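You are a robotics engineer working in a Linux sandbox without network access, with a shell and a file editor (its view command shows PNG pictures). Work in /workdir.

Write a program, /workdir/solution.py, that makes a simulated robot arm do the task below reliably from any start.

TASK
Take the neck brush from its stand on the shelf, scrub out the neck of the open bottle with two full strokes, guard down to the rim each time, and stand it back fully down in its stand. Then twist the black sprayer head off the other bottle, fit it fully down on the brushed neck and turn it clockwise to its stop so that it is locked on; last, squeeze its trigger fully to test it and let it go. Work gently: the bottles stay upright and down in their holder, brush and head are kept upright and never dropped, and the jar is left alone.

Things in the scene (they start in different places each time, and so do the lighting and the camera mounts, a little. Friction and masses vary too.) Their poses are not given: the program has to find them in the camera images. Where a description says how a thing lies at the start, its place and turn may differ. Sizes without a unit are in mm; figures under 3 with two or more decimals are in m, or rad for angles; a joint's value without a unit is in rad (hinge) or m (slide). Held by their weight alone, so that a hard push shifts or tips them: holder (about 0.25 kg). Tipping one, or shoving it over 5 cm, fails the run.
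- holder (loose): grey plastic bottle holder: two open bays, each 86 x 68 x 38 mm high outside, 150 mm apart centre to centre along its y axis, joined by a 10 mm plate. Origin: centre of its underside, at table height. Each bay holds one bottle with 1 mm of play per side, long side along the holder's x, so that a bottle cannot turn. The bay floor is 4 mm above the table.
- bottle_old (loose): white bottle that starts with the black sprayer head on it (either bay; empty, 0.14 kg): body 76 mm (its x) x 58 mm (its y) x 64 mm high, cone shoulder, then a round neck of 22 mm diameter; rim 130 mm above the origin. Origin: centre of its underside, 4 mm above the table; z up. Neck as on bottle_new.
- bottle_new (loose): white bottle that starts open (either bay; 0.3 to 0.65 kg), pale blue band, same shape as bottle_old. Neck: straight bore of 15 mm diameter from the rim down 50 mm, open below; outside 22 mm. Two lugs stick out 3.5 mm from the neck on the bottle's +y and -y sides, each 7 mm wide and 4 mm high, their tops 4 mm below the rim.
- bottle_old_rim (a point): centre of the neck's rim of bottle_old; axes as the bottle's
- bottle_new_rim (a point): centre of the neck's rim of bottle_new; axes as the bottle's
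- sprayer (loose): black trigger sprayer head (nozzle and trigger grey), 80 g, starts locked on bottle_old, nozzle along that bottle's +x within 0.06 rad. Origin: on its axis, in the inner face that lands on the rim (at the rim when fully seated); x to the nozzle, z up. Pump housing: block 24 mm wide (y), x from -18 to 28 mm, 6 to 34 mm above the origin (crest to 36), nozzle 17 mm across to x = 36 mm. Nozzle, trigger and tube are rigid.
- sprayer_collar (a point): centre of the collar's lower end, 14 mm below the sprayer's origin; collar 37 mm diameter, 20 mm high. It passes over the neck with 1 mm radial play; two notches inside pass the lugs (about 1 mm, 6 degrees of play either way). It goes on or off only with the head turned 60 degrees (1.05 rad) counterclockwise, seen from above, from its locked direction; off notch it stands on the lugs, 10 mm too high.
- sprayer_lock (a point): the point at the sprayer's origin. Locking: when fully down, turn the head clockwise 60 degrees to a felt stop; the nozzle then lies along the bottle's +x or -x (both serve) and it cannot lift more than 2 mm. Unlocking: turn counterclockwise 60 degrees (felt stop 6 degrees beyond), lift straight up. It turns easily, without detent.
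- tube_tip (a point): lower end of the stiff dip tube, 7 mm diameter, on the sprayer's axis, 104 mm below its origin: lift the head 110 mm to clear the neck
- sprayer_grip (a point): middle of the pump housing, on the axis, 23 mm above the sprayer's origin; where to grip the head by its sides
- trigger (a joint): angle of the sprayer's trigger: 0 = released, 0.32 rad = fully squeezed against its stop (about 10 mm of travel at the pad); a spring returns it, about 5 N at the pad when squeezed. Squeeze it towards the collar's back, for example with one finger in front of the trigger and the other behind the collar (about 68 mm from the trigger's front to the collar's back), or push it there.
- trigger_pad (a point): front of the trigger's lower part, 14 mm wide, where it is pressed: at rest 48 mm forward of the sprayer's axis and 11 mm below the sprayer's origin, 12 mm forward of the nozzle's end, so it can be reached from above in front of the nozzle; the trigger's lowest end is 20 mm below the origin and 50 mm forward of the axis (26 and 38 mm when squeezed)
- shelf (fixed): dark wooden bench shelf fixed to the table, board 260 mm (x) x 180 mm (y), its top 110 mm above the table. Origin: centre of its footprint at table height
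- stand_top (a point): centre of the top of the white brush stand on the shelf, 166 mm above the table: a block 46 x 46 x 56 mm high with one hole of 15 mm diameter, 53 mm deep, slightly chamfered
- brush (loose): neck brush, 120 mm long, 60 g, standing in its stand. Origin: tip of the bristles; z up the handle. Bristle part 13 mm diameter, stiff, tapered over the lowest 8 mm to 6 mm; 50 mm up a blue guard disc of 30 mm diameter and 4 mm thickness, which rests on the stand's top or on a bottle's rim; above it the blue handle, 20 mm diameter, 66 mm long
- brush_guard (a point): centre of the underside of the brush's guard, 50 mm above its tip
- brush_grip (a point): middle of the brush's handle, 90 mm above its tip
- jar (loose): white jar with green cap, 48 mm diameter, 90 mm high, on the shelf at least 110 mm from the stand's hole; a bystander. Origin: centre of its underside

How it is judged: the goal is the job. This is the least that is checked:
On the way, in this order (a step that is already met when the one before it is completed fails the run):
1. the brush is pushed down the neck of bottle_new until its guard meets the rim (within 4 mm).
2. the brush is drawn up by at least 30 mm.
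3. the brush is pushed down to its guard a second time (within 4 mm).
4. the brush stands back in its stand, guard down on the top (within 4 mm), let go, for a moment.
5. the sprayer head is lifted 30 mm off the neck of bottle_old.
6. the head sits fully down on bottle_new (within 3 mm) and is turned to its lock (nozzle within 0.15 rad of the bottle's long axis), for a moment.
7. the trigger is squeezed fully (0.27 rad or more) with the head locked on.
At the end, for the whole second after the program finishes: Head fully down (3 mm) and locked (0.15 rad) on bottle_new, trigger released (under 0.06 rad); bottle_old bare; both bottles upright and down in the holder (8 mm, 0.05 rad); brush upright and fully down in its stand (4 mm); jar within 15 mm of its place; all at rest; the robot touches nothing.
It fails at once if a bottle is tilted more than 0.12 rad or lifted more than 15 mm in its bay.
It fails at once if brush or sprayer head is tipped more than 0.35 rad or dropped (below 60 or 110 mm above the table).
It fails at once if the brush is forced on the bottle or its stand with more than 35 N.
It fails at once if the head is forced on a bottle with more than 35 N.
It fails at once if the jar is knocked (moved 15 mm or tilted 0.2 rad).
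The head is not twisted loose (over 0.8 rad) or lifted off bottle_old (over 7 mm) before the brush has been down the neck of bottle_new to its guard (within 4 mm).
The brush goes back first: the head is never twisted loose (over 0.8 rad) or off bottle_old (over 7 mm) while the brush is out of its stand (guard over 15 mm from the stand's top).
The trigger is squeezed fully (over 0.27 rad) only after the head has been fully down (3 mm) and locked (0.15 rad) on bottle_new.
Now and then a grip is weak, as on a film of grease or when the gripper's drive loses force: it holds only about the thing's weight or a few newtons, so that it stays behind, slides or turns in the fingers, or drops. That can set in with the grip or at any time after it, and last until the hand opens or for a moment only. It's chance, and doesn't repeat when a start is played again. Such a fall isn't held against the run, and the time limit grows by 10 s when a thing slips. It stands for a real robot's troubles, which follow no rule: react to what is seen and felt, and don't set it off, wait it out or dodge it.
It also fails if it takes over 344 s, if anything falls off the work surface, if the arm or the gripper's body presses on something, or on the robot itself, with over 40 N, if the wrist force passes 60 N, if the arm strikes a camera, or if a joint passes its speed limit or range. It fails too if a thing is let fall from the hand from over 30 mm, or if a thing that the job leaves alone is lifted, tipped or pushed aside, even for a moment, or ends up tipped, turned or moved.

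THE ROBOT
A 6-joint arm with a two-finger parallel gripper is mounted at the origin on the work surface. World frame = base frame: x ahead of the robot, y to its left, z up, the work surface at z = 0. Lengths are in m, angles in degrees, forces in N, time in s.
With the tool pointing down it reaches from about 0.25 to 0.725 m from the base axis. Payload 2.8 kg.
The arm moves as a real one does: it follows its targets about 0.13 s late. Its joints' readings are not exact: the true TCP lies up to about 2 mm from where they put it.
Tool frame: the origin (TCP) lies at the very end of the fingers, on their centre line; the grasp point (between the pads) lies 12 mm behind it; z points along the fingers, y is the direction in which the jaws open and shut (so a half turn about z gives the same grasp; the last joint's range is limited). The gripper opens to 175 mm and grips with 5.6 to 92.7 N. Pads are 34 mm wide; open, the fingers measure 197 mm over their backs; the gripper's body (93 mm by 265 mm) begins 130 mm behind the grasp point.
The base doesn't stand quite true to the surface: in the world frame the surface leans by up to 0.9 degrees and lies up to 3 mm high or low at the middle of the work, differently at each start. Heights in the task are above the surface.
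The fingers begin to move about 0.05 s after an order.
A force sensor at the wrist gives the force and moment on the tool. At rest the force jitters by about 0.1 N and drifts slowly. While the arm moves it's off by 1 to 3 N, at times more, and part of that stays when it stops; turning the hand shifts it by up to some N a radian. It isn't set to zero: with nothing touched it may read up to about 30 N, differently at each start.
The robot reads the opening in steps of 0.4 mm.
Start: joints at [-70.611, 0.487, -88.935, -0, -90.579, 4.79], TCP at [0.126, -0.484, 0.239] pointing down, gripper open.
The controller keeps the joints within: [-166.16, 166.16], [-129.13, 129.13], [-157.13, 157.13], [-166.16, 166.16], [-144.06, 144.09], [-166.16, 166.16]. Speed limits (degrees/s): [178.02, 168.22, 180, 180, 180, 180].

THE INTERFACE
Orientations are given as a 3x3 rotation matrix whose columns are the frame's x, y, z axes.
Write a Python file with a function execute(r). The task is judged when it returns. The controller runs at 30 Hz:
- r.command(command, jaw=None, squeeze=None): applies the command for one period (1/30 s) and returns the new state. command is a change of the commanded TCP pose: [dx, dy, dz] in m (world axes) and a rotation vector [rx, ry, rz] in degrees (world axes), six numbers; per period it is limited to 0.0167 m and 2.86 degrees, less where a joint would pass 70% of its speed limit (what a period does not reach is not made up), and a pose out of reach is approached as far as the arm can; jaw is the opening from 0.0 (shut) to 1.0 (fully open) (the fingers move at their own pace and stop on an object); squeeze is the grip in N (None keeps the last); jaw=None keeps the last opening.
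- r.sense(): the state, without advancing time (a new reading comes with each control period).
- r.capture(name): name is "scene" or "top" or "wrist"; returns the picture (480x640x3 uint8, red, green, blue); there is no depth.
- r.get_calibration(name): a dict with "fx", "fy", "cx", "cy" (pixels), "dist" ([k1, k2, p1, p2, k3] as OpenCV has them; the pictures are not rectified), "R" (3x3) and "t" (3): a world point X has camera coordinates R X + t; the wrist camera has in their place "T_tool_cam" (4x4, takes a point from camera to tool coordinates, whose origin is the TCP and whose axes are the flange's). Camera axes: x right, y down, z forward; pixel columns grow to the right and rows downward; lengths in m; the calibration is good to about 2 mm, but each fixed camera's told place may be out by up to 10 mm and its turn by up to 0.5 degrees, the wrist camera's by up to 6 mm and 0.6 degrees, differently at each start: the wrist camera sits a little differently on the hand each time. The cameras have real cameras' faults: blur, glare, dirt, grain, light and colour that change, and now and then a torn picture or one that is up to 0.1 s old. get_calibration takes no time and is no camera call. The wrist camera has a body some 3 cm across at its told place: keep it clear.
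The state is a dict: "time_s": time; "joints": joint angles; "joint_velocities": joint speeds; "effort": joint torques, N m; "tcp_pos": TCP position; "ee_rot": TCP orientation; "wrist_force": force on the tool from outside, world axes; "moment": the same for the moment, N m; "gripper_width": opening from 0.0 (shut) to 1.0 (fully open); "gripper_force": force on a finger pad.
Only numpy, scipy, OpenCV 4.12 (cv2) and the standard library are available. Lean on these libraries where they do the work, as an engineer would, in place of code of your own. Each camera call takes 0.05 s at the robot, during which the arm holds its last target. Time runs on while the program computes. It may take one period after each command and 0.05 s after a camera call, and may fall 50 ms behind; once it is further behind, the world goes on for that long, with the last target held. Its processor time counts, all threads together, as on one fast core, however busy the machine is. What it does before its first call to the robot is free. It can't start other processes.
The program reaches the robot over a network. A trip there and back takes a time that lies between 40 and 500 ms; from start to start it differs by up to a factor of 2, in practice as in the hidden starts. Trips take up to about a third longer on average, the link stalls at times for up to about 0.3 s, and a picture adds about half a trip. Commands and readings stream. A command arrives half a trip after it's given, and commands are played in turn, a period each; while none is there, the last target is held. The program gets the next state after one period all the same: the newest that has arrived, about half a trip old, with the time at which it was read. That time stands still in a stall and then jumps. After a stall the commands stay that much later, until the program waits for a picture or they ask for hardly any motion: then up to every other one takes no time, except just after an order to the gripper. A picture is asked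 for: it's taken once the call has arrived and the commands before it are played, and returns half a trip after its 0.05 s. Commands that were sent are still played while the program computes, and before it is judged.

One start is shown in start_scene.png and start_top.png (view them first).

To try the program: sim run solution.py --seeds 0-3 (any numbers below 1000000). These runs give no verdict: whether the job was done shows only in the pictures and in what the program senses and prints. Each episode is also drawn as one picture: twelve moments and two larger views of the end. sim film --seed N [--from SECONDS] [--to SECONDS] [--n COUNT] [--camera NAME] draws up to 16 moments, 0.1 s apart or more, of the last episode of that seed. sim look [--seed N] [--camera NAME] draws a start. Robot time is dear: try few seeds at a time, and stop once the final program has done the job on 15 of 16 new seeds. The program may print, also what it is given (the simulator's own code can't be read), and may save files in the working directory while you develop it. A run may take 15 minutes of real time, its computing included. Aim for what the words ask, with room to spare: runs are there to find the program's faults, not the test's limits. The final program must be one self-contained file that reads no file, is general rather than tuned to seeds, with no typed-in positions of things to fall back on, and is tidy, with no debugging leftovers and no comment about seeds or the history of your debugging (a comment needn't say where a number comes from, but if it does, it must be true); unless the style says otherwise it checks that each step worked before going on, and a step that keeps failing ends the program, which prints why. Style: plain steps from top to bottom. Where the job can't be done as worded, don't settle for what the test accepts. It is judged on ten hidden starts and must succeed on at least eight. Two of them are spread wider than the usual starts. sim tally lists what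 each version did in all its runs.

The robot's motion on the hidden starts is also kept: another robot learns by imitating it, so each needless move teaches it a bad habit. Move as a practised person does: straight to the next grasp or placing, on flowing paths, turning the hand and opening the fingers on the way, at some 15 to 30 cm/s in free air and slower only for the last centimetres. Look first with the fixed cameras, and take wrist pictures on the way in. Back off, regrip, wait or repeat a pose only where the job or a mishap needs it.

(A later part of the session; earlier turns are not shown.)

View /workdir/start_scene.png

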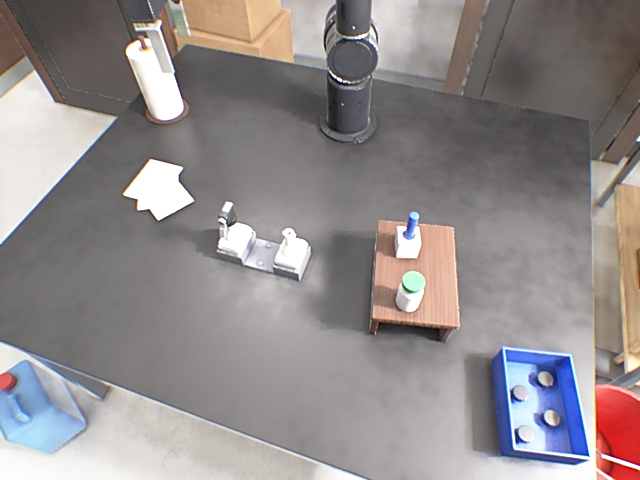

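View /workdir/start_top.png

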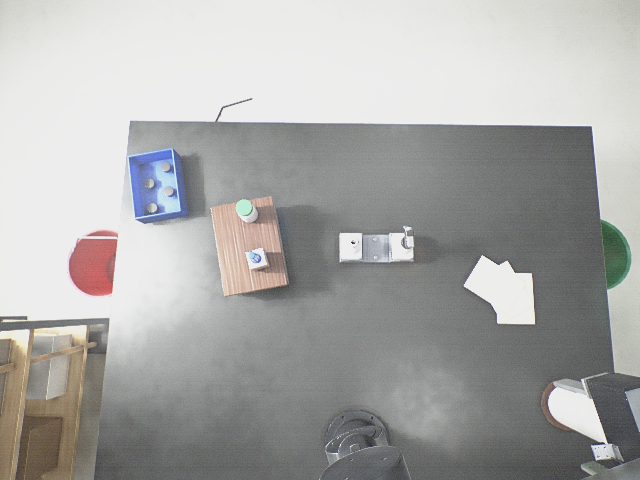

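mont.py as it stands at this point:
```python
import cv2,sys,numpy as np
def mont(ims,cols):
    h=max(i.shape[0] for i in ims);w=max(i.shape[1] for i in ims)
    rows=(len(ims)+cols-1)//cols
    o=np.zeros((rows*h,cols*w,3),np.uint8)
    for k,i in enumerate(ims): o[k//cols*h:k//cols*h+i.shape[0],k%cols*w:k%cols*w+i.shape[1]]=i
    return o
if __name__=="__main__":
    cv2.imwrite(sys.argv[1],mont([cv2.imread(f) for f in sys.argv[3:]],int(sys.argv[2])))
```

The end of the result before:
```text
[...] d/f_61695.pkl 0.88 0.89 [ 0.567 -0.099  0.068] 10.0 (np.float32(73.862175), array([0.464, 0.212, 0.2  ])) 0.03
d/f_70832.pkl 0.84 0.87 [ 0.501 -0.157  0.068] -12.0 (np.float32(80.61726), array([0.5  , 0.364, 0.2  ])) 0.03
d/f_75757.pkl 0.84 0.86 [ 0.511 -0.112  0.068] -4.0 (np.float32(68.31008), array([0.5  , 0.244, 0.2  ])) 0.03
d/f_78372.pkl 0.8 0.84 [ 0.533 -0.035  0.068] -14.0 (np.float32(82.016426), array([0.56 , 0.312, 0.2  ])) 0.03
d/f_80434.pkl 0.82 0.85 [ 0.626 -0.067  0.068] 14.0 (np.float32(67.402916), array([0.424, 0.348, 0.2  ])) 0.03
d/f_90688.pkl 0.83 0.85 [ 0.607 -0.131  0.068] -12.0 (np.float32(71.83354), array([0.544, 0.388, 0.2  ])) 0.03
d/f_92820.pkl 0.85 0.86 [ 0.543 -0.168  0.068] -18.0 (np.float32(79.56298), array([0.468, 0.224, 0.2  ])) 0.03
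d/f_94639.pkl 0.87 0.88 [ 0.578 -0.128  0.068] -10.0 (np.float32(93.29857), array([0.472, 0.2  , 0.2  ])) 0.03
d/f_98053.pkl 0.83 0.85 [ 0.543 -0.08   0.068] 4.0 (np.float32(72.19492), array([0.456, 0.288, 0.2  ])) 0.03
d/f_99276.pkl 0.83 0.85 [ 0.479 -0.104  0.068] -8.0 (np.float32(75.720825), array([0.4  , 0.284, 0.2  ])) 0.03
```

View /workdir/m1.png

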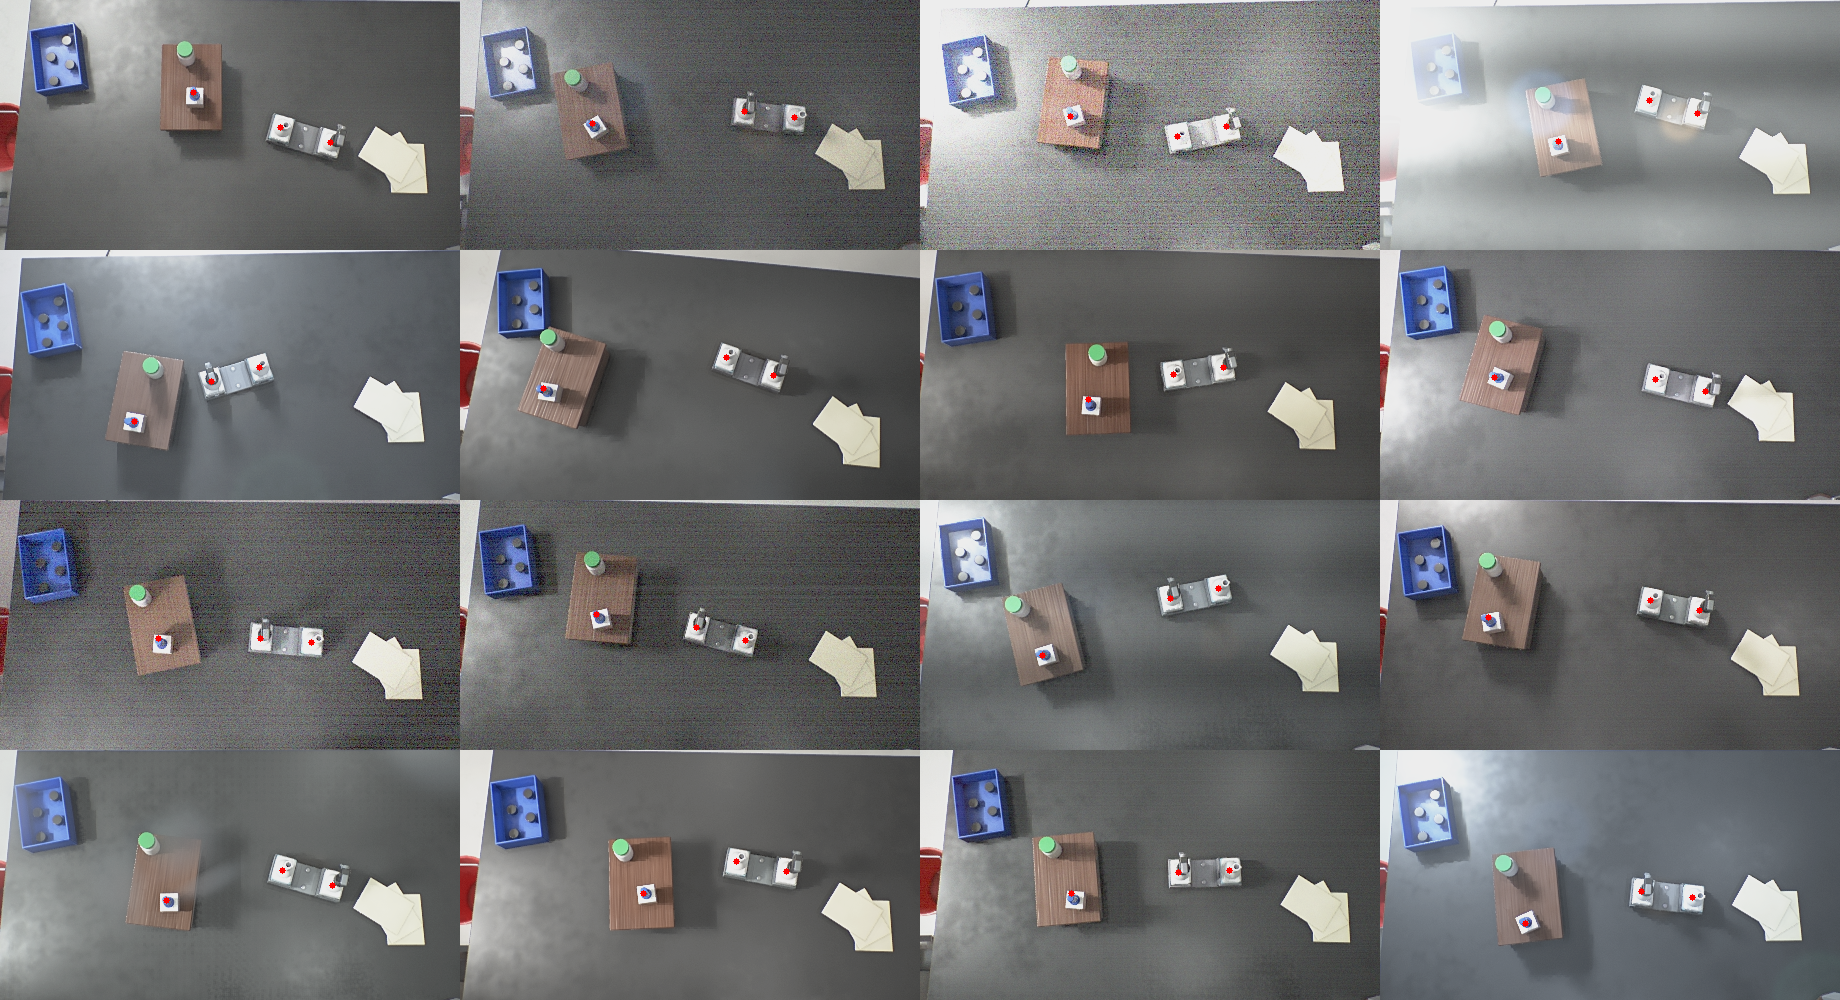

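```bash
cd /workdir; cat > arm0.py <<'E'
import pickle
class Arm:
    def __init__(s, r):
        s.r=r; s.s=r.sense(); s.pos=s.s["tcp_pos"].copy(); R=s.s["ee_rot"]; s.yaw=np.arctan2(R[1,0],R[0,0]); s.log=[]; s.shots=[]
    def step(s,p,yaw,**k):
        s.s=s.r.command([*(p-s.pos),0,0,np.degrees(yaw-s.yaw)],**k); s.pos=np.array(p,float); s.yaw=yaw
        s.log.append((s.pos.copy(),yaw,s.s))
    def hold(s,n,**k):
        for _ in range(n): s.step(s.pos,s.yaw,**k)
    def move(s,p,yaw=None,v=.3,lift=0,**k):
        p=np.array(p,float); yaw=s.yaw if yaw is None else yaw
        p0,y0=s.pos.copy(),s.yaw
        T=max(np.linalg.norm(p-p0)/v*1.57,abs(yaw-y0)/1.3*1.57,.4); n=int(T*30)
        for i in range(1,n+1):
            u=(1-np.cos(np.pi*i/n))/2
            s.step(p0+(p-p0)*u+[0,0,lift*4*u*(1-u)],y0+(yaw-y0)*u,**k)
    def look(s,tag):
        s.hold(8); im=s.r.capture("wrist"); s.s=s.r.sense()
        s.shots.append((tag,im,s.s,s.pos.copy(),s.yaw)); return im
E
cat lib.py arm0.py > p2.py; cat >> p2.py <<'E'
def execute(r):
    np.set_printoptions(precision=4,suppress=True,linewidth=150)
    V=[]
    for n in('top','scene'):
        c=r.get_calibration(n); V.append(View(r.capture(n),c,c['R'],c['t']))
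    s,p,y=find_holder(V[0],[.45,0,.068],(.45,.8),np.radians(np.arange(-90,90,10)),.008)
    s2,p,y=find_holder(V[0],p,(.155,.155),y+np.radians(np.arange(-8,9,2)),.003)
    b=find_brush(V)[1]
    a=Arm(r); z=lambda q,h:np.array([q[0],q[1],h])
    a.move(z(p,.24),y,lift=.04,jaw=.35); a.look('mid')
    a.move(z(b,.27),y,lift=.04); a.look('brush')
    a.move(z(b,.26),y+1.57); a.look('brush90')
    for sg in (1,-1):
        q=p+sg*rot_z(y)@[0,.075,0]
        a.move(z(q,.2),y,lift=.06*(sg>0)); a.look('b')
        a.move(z(q,.2),y+1.05*sg); a.look('b60')
    a.move(z(p,.2),y-1.57,jaw=0); a.look('m90')
    pickle.dump(dict(cal=r.get_calibration('wrist'),shots=a.shots,log=a.log,p=p,y=y,b=b),open(f"d/w_{int(V[0].t[0]*1e6)}.pkl","wb"))
    for t,im,s,pos,yaw in a.shots: print(t,s['time_s'],(s['tcp_pos']-pos)*1000,np.degrees(Rotation.from_matrix(s['ee_rot']@hand_rot(yaw).T).as_rotvec()),s['wrist_force'],s['moment'])
E
sim run p2.py --seeds 0-2
cat > v3.py <<'E'
import pickle,glob,cv2,sys
from mont import mont
for k,f in enumerate(sorted(glob.glob('d/w_*'))):
    D=pickle.load(open(f,'rb'))
    cv2.imwrite(f'm{k+1}.png',mont([s[1][...,::-1] for s in D['shots']],3))
E
python3 v3.py
```

View /workdir/m1.png

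View /workdir/m3.png

```text
seed 0: ran (22.62 s)
  peaks (forces smoothed over 0.04 s; joint_speed as a share of its limit): {'wrist_N': 2.8, 'joint_speed': 0.49}
  printed:
    mid 4.6583 [-0.1391 -0.6081  0.9299] [ 0.0021 -0.0192 -0.0366] [  4.1611  15.4168 -28.3793] [0.3158 0.0128 0.0459]
    brush 7.625 [ 0.0818 -0.6278  0.884 ] [ 0.0134 -0.0059 -0.0369] [  4.3323  15.4668 -28.5689] [0.3185 0.0154 0.0423]
    brush90 10.35 [-0.0046 -0.3054 -0.3442] [-0.0473  0.0964 -0.0049] [  4.5664   8.8244 -28.429 ] [ 0.1748 -0.3743 -0.0982]
    b 13.0917 [ 0.201  -0.2089  1.4636] [-0.0333 -0.0564  0.0358] [  4.4524  15.6932 -28.1931] [0.3131 0.0014 0.0442]
    b60 15.275 [ 0.0408 -0.574   0.6619] [-0.0275  0.0036 -0.0092] [  3.2279  10.9228 -28.1945] [ 0.1408 -0.222  -0.0765]
    b 17.3667 [ 0.3874 -0.7149  0.4326] [-0.0326 -0.0684 -0.0134] [  4.244   15.5513 -28.4893] [ 0.3226 -0.0007  0.052 ]
    b60 19.6167 [ 0.0676 -0.4702  0.6421] [ 0.0084 -0.013  -0.0228] [  8.8041  17.0522 -28.3526] [ 0.6132 -0.0252  0.1737]
    m90 21.1167 [-0.5339 -0.4304  0.5714] [ 0.0387  0.1069 -0.0314] [ 10.9837  15.8919 -28.4199] [ 0.6955 -0.1437  0.1837]
seed 1: ran (21.84 s)
  peaks (forces smoothed over 0.04 s; joint_speed as a share of its limit): {'wrist_N': 1.62, 'joint_speed': 0.5}
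  printed:
    mid 5.15 [-0.1126 -0.2994  0.5602] [ 0.0081 -0.0235 -0.0277] [  3.1495 -11.459   -6.9491] [-0.0537  0.1158 -0.192 ]
    brush 7.4833 [ 0.0153 -0.1287  0.7162] [ 0.0261 -0.0176 -0.018 ] [  3.1028 -11.4113  -7.1775] [-0.0403  0.1169 -0.1955]
    brush90 10.125 [-0.0116 -0.1982 -0.7783] [-0.0723  0.0842 -0.0278] [ -1.3238 -10.7865  -7.1751] [-0.1581  0.0121  0.0165]
    b 12.7583 [-0.0474  0.4385  0.8715] [ 0.0223 -0.044   0.0459] [  2.9534 -11.1891  -6.8018] [-0.046   0.1111 -0.1934]
    b60 14.825 [-0.0203 -0.1235  0.2568] [-0.0122 -0.0045 -0.013 ] [  0.342  -10.1857  -7.1522] [-0.1384  0.0763 -0.0757]
    b 16.875 [-0.0193 -0.2945 -0.1347] [-0.0134 -0.0044 -0.0066] [  3.0823 -11.2689  -7.39  ] [-0.0393  0.1065 -0.1955]
    b60 18.9333 [-0.0281 -0.2932  0.2177] [-0.0124 -0.0013 -0.0149] [  3.7634 -14.4958  -7.2994] [ 0.0379  0.0581 -0.0718]
    m90 20.4 [-0.1352 -0.5526  0.1928] [-0.0226  0.0534 -0.0397] [  2.6026 -15.9169  -7.442 ] [ 0.0497 -0.016   0.0529]
seed 2: ran (21.37 s)
  peaks (forces smoothed over 0.04 s; joint_speed as a share of its limit): {'wrist_N': 2.27, 'joint_speed': 0.48}
  printed:
    mid 4.7 [-0.0088 -0.5999  0.895 ] [ 0.0056 -0.0233 -0.0302] [ -0.6554  -5.203  -23.9464] [ 0.3925 -0.1181  0.0146]
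    brush 7.225 [ 0.1038 -0.7794  0.9506] [ 0.01   -0.0052 -0.0355] [ -0.8881  -5.246  -24.1648] [ 0.4091 -0.1147  0.0287]
    brush90 9.8083 [ 0.2124 -0.1794  0.5308] [ 0.0044  0.003  -0.0022] [ -2.2825  -4.8335 -24.2336] [ 0.1699  0.3346 -0.0576]
    b 12.4583 [0.1895 0.224  1.0749] [ 0.012  -0.0363  0.0575] [ -0.4495  -5.2335 -24.1697] [ 0.3987 -0.1109  0.0169]
    b60 14.45 [ 0.1329 -0.4259  0.8493] [-0.008 -0.024 -0.01 ] [ -1.5999  -4.5167 -24.1919] [ 0.3277  0.2238 -0.0658]
    b 16.5083 [ 0.     -0.4976  0.4791] [-0.0094  0.016  -0.0012] [ -0.5074  -5.13   -24.2285] [ 0.4025 -0.1264  0.012 ]
    b60 18.5167 [ 0.0143 -0.4956  0.5706] [-0.0108  0.0067  0.0026] [ -0.661   -5.937  -24.2728] [ 0.1245 -0.3732  0.1028]
    m90 19.925 [ 0.3226 -1.2766  0.9863] [-0.0102 -0.127  -0.073 ] [ -1.1954  -6.6875 -24.3846] [-0.0528 -0.3464  0.0916]
seed 0 drawn, picture: /workdir/pics/film_21_0.png
seed 1 drawn, picture: /workdir/pics/film_21_1.png
seed 2 drawn, picture: /workdir/pics/film_21_2.png
3 run
```

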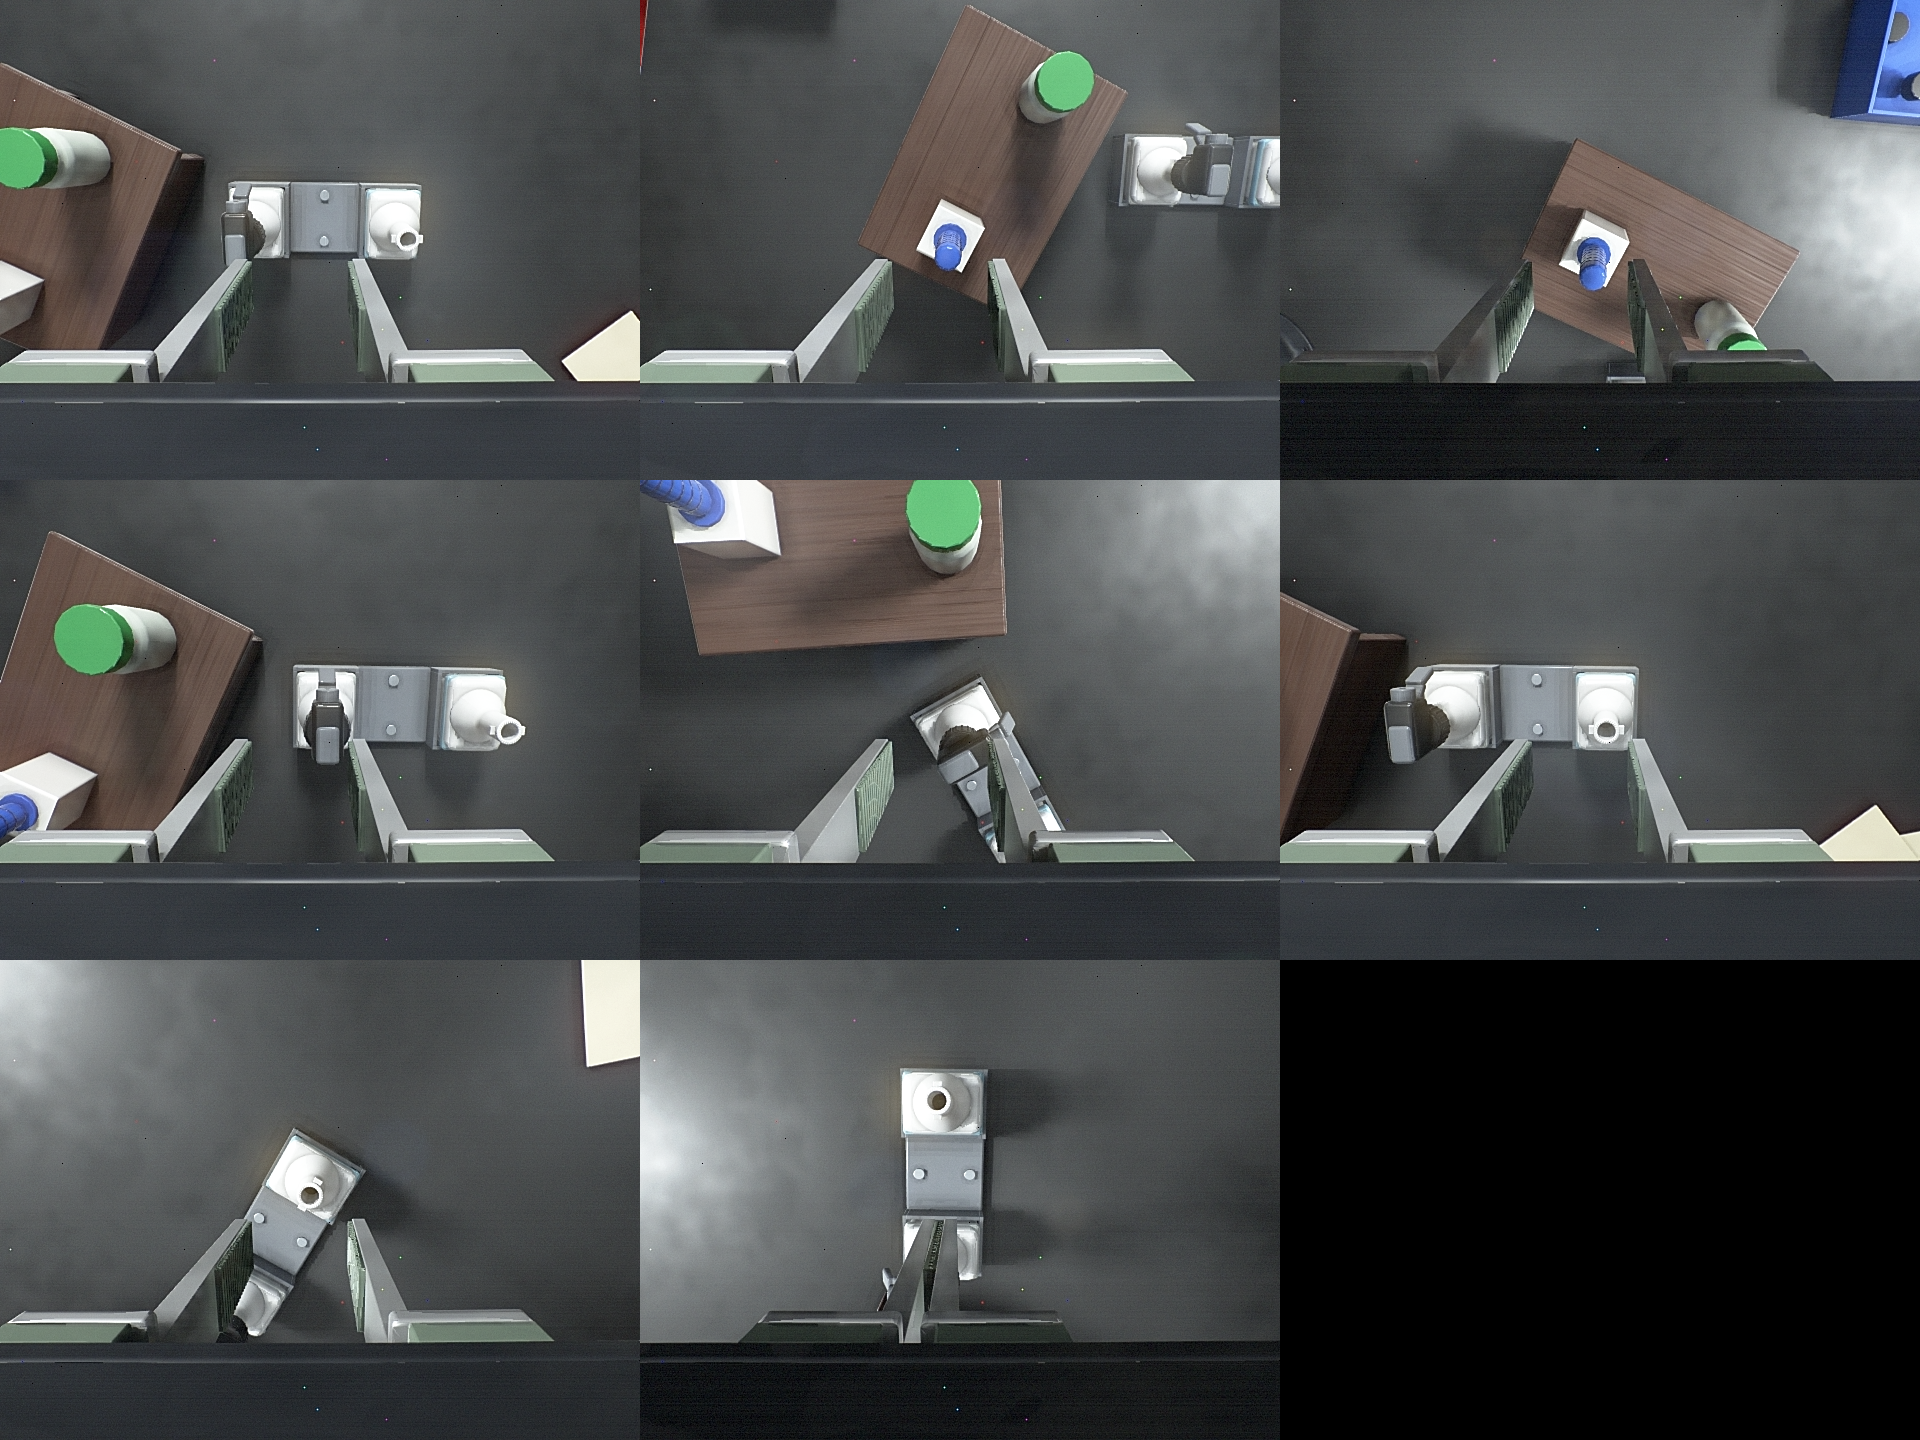

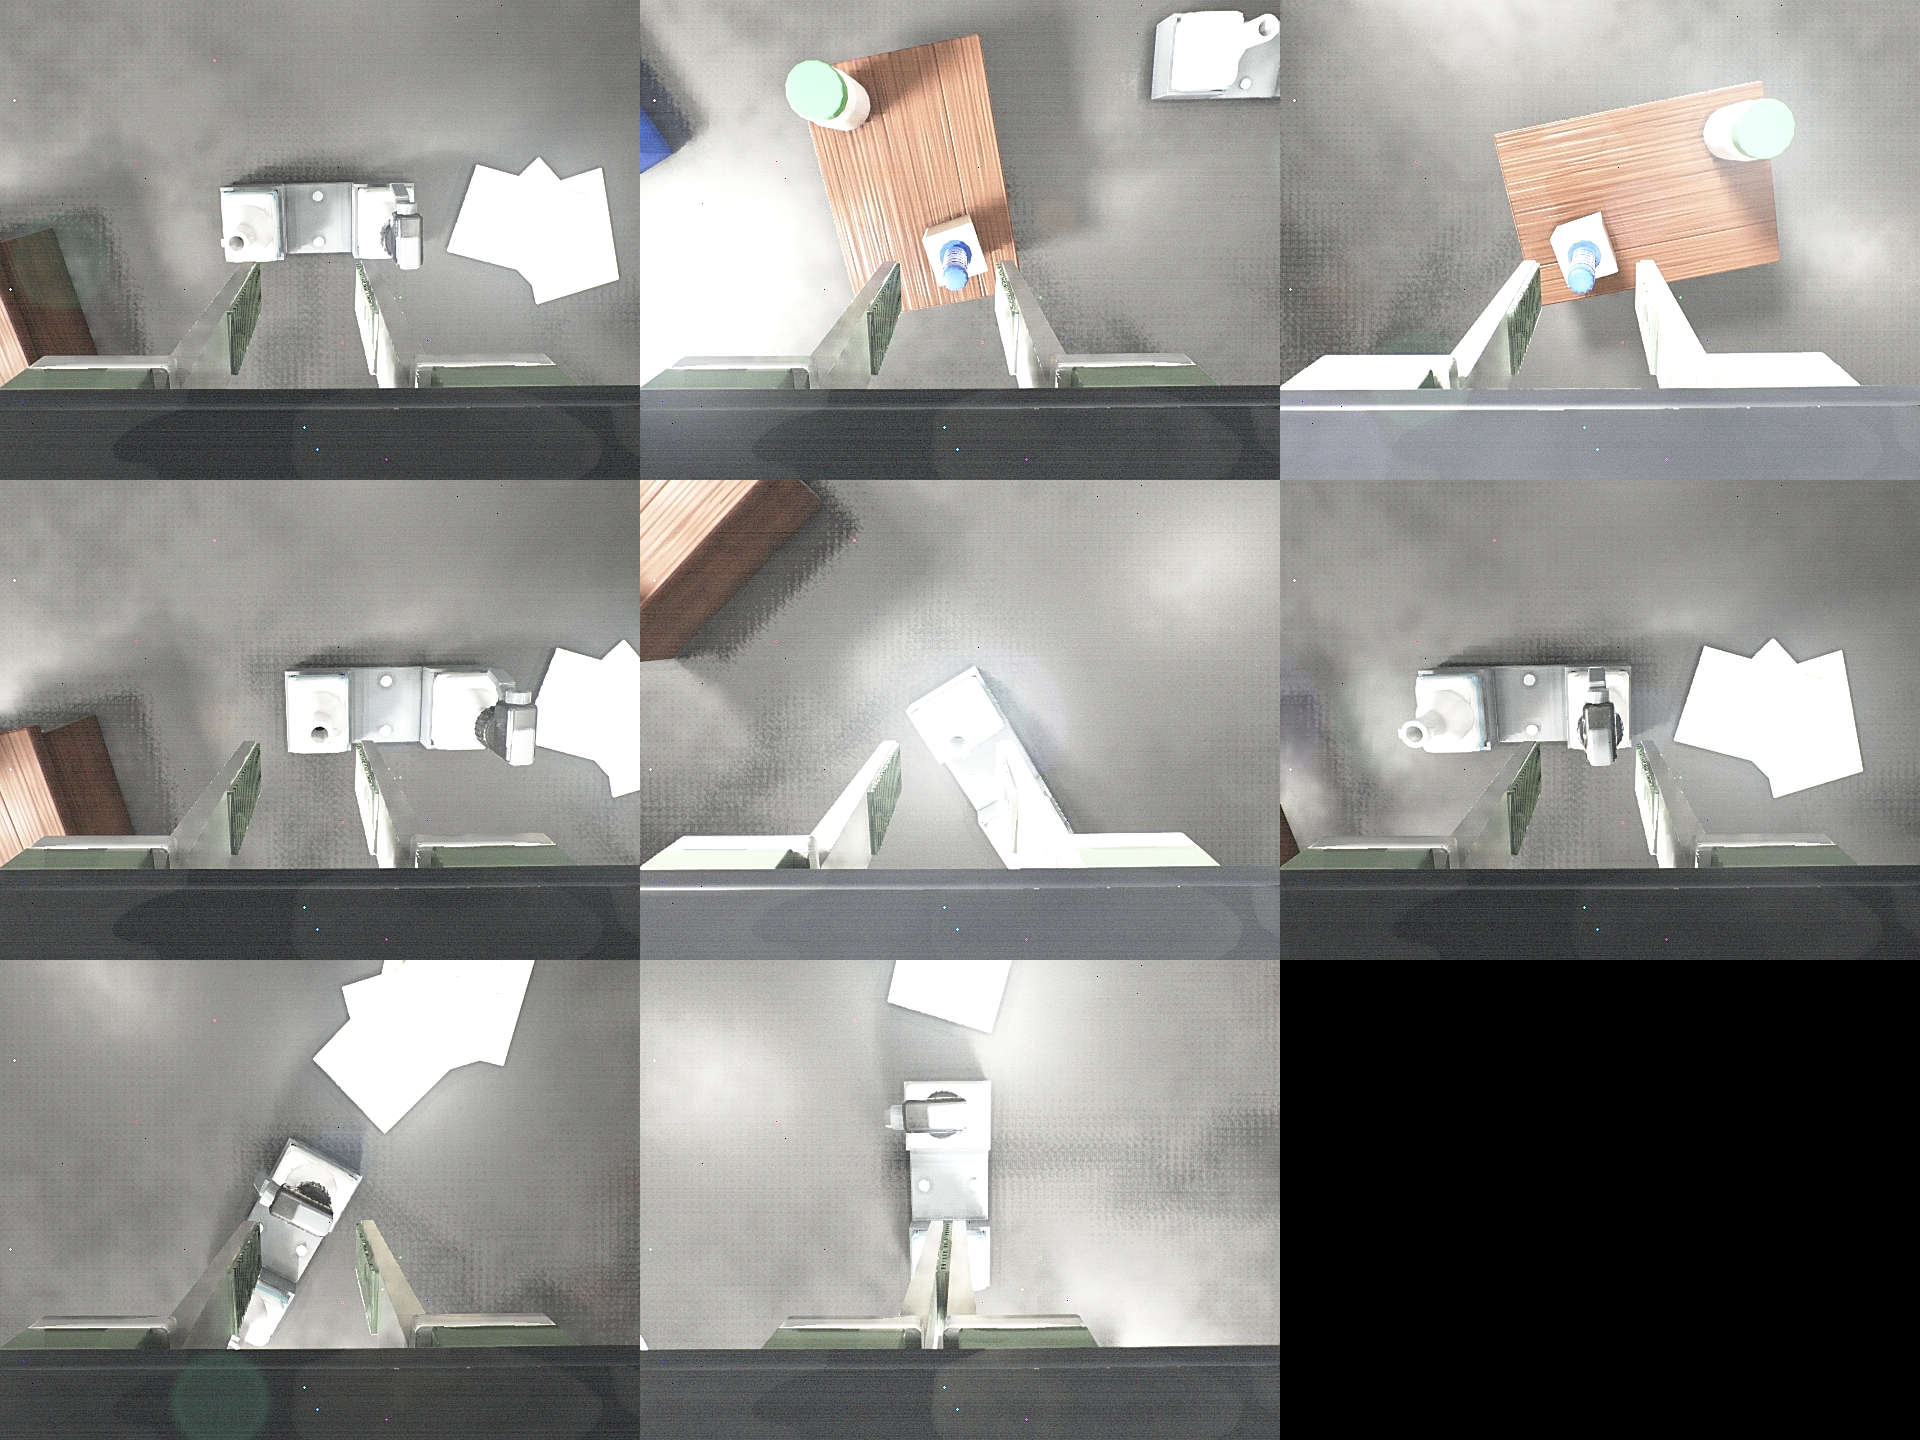

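```bash
cd /workdir; cat > v3.py <<'E'
import pickle,glob,cv2,sys
from mont import mont
o=[]
for k,f in enumerate(sorted(glob.glob('d/w_*'))):
    D=pickle.load(open(f,'rb'))
    for i in (1,3,5):
        im=D['shots'][i][1][170:310,240:400,::-1]
        o.append(cv2.resize(im,None,fx=4,fy=4,interpolation=cv2.INTER_CUBIC))
cv2.imwrite('m1.png',mont(o,3))
E
python3 v3.py
```

View /workdir/m1.png

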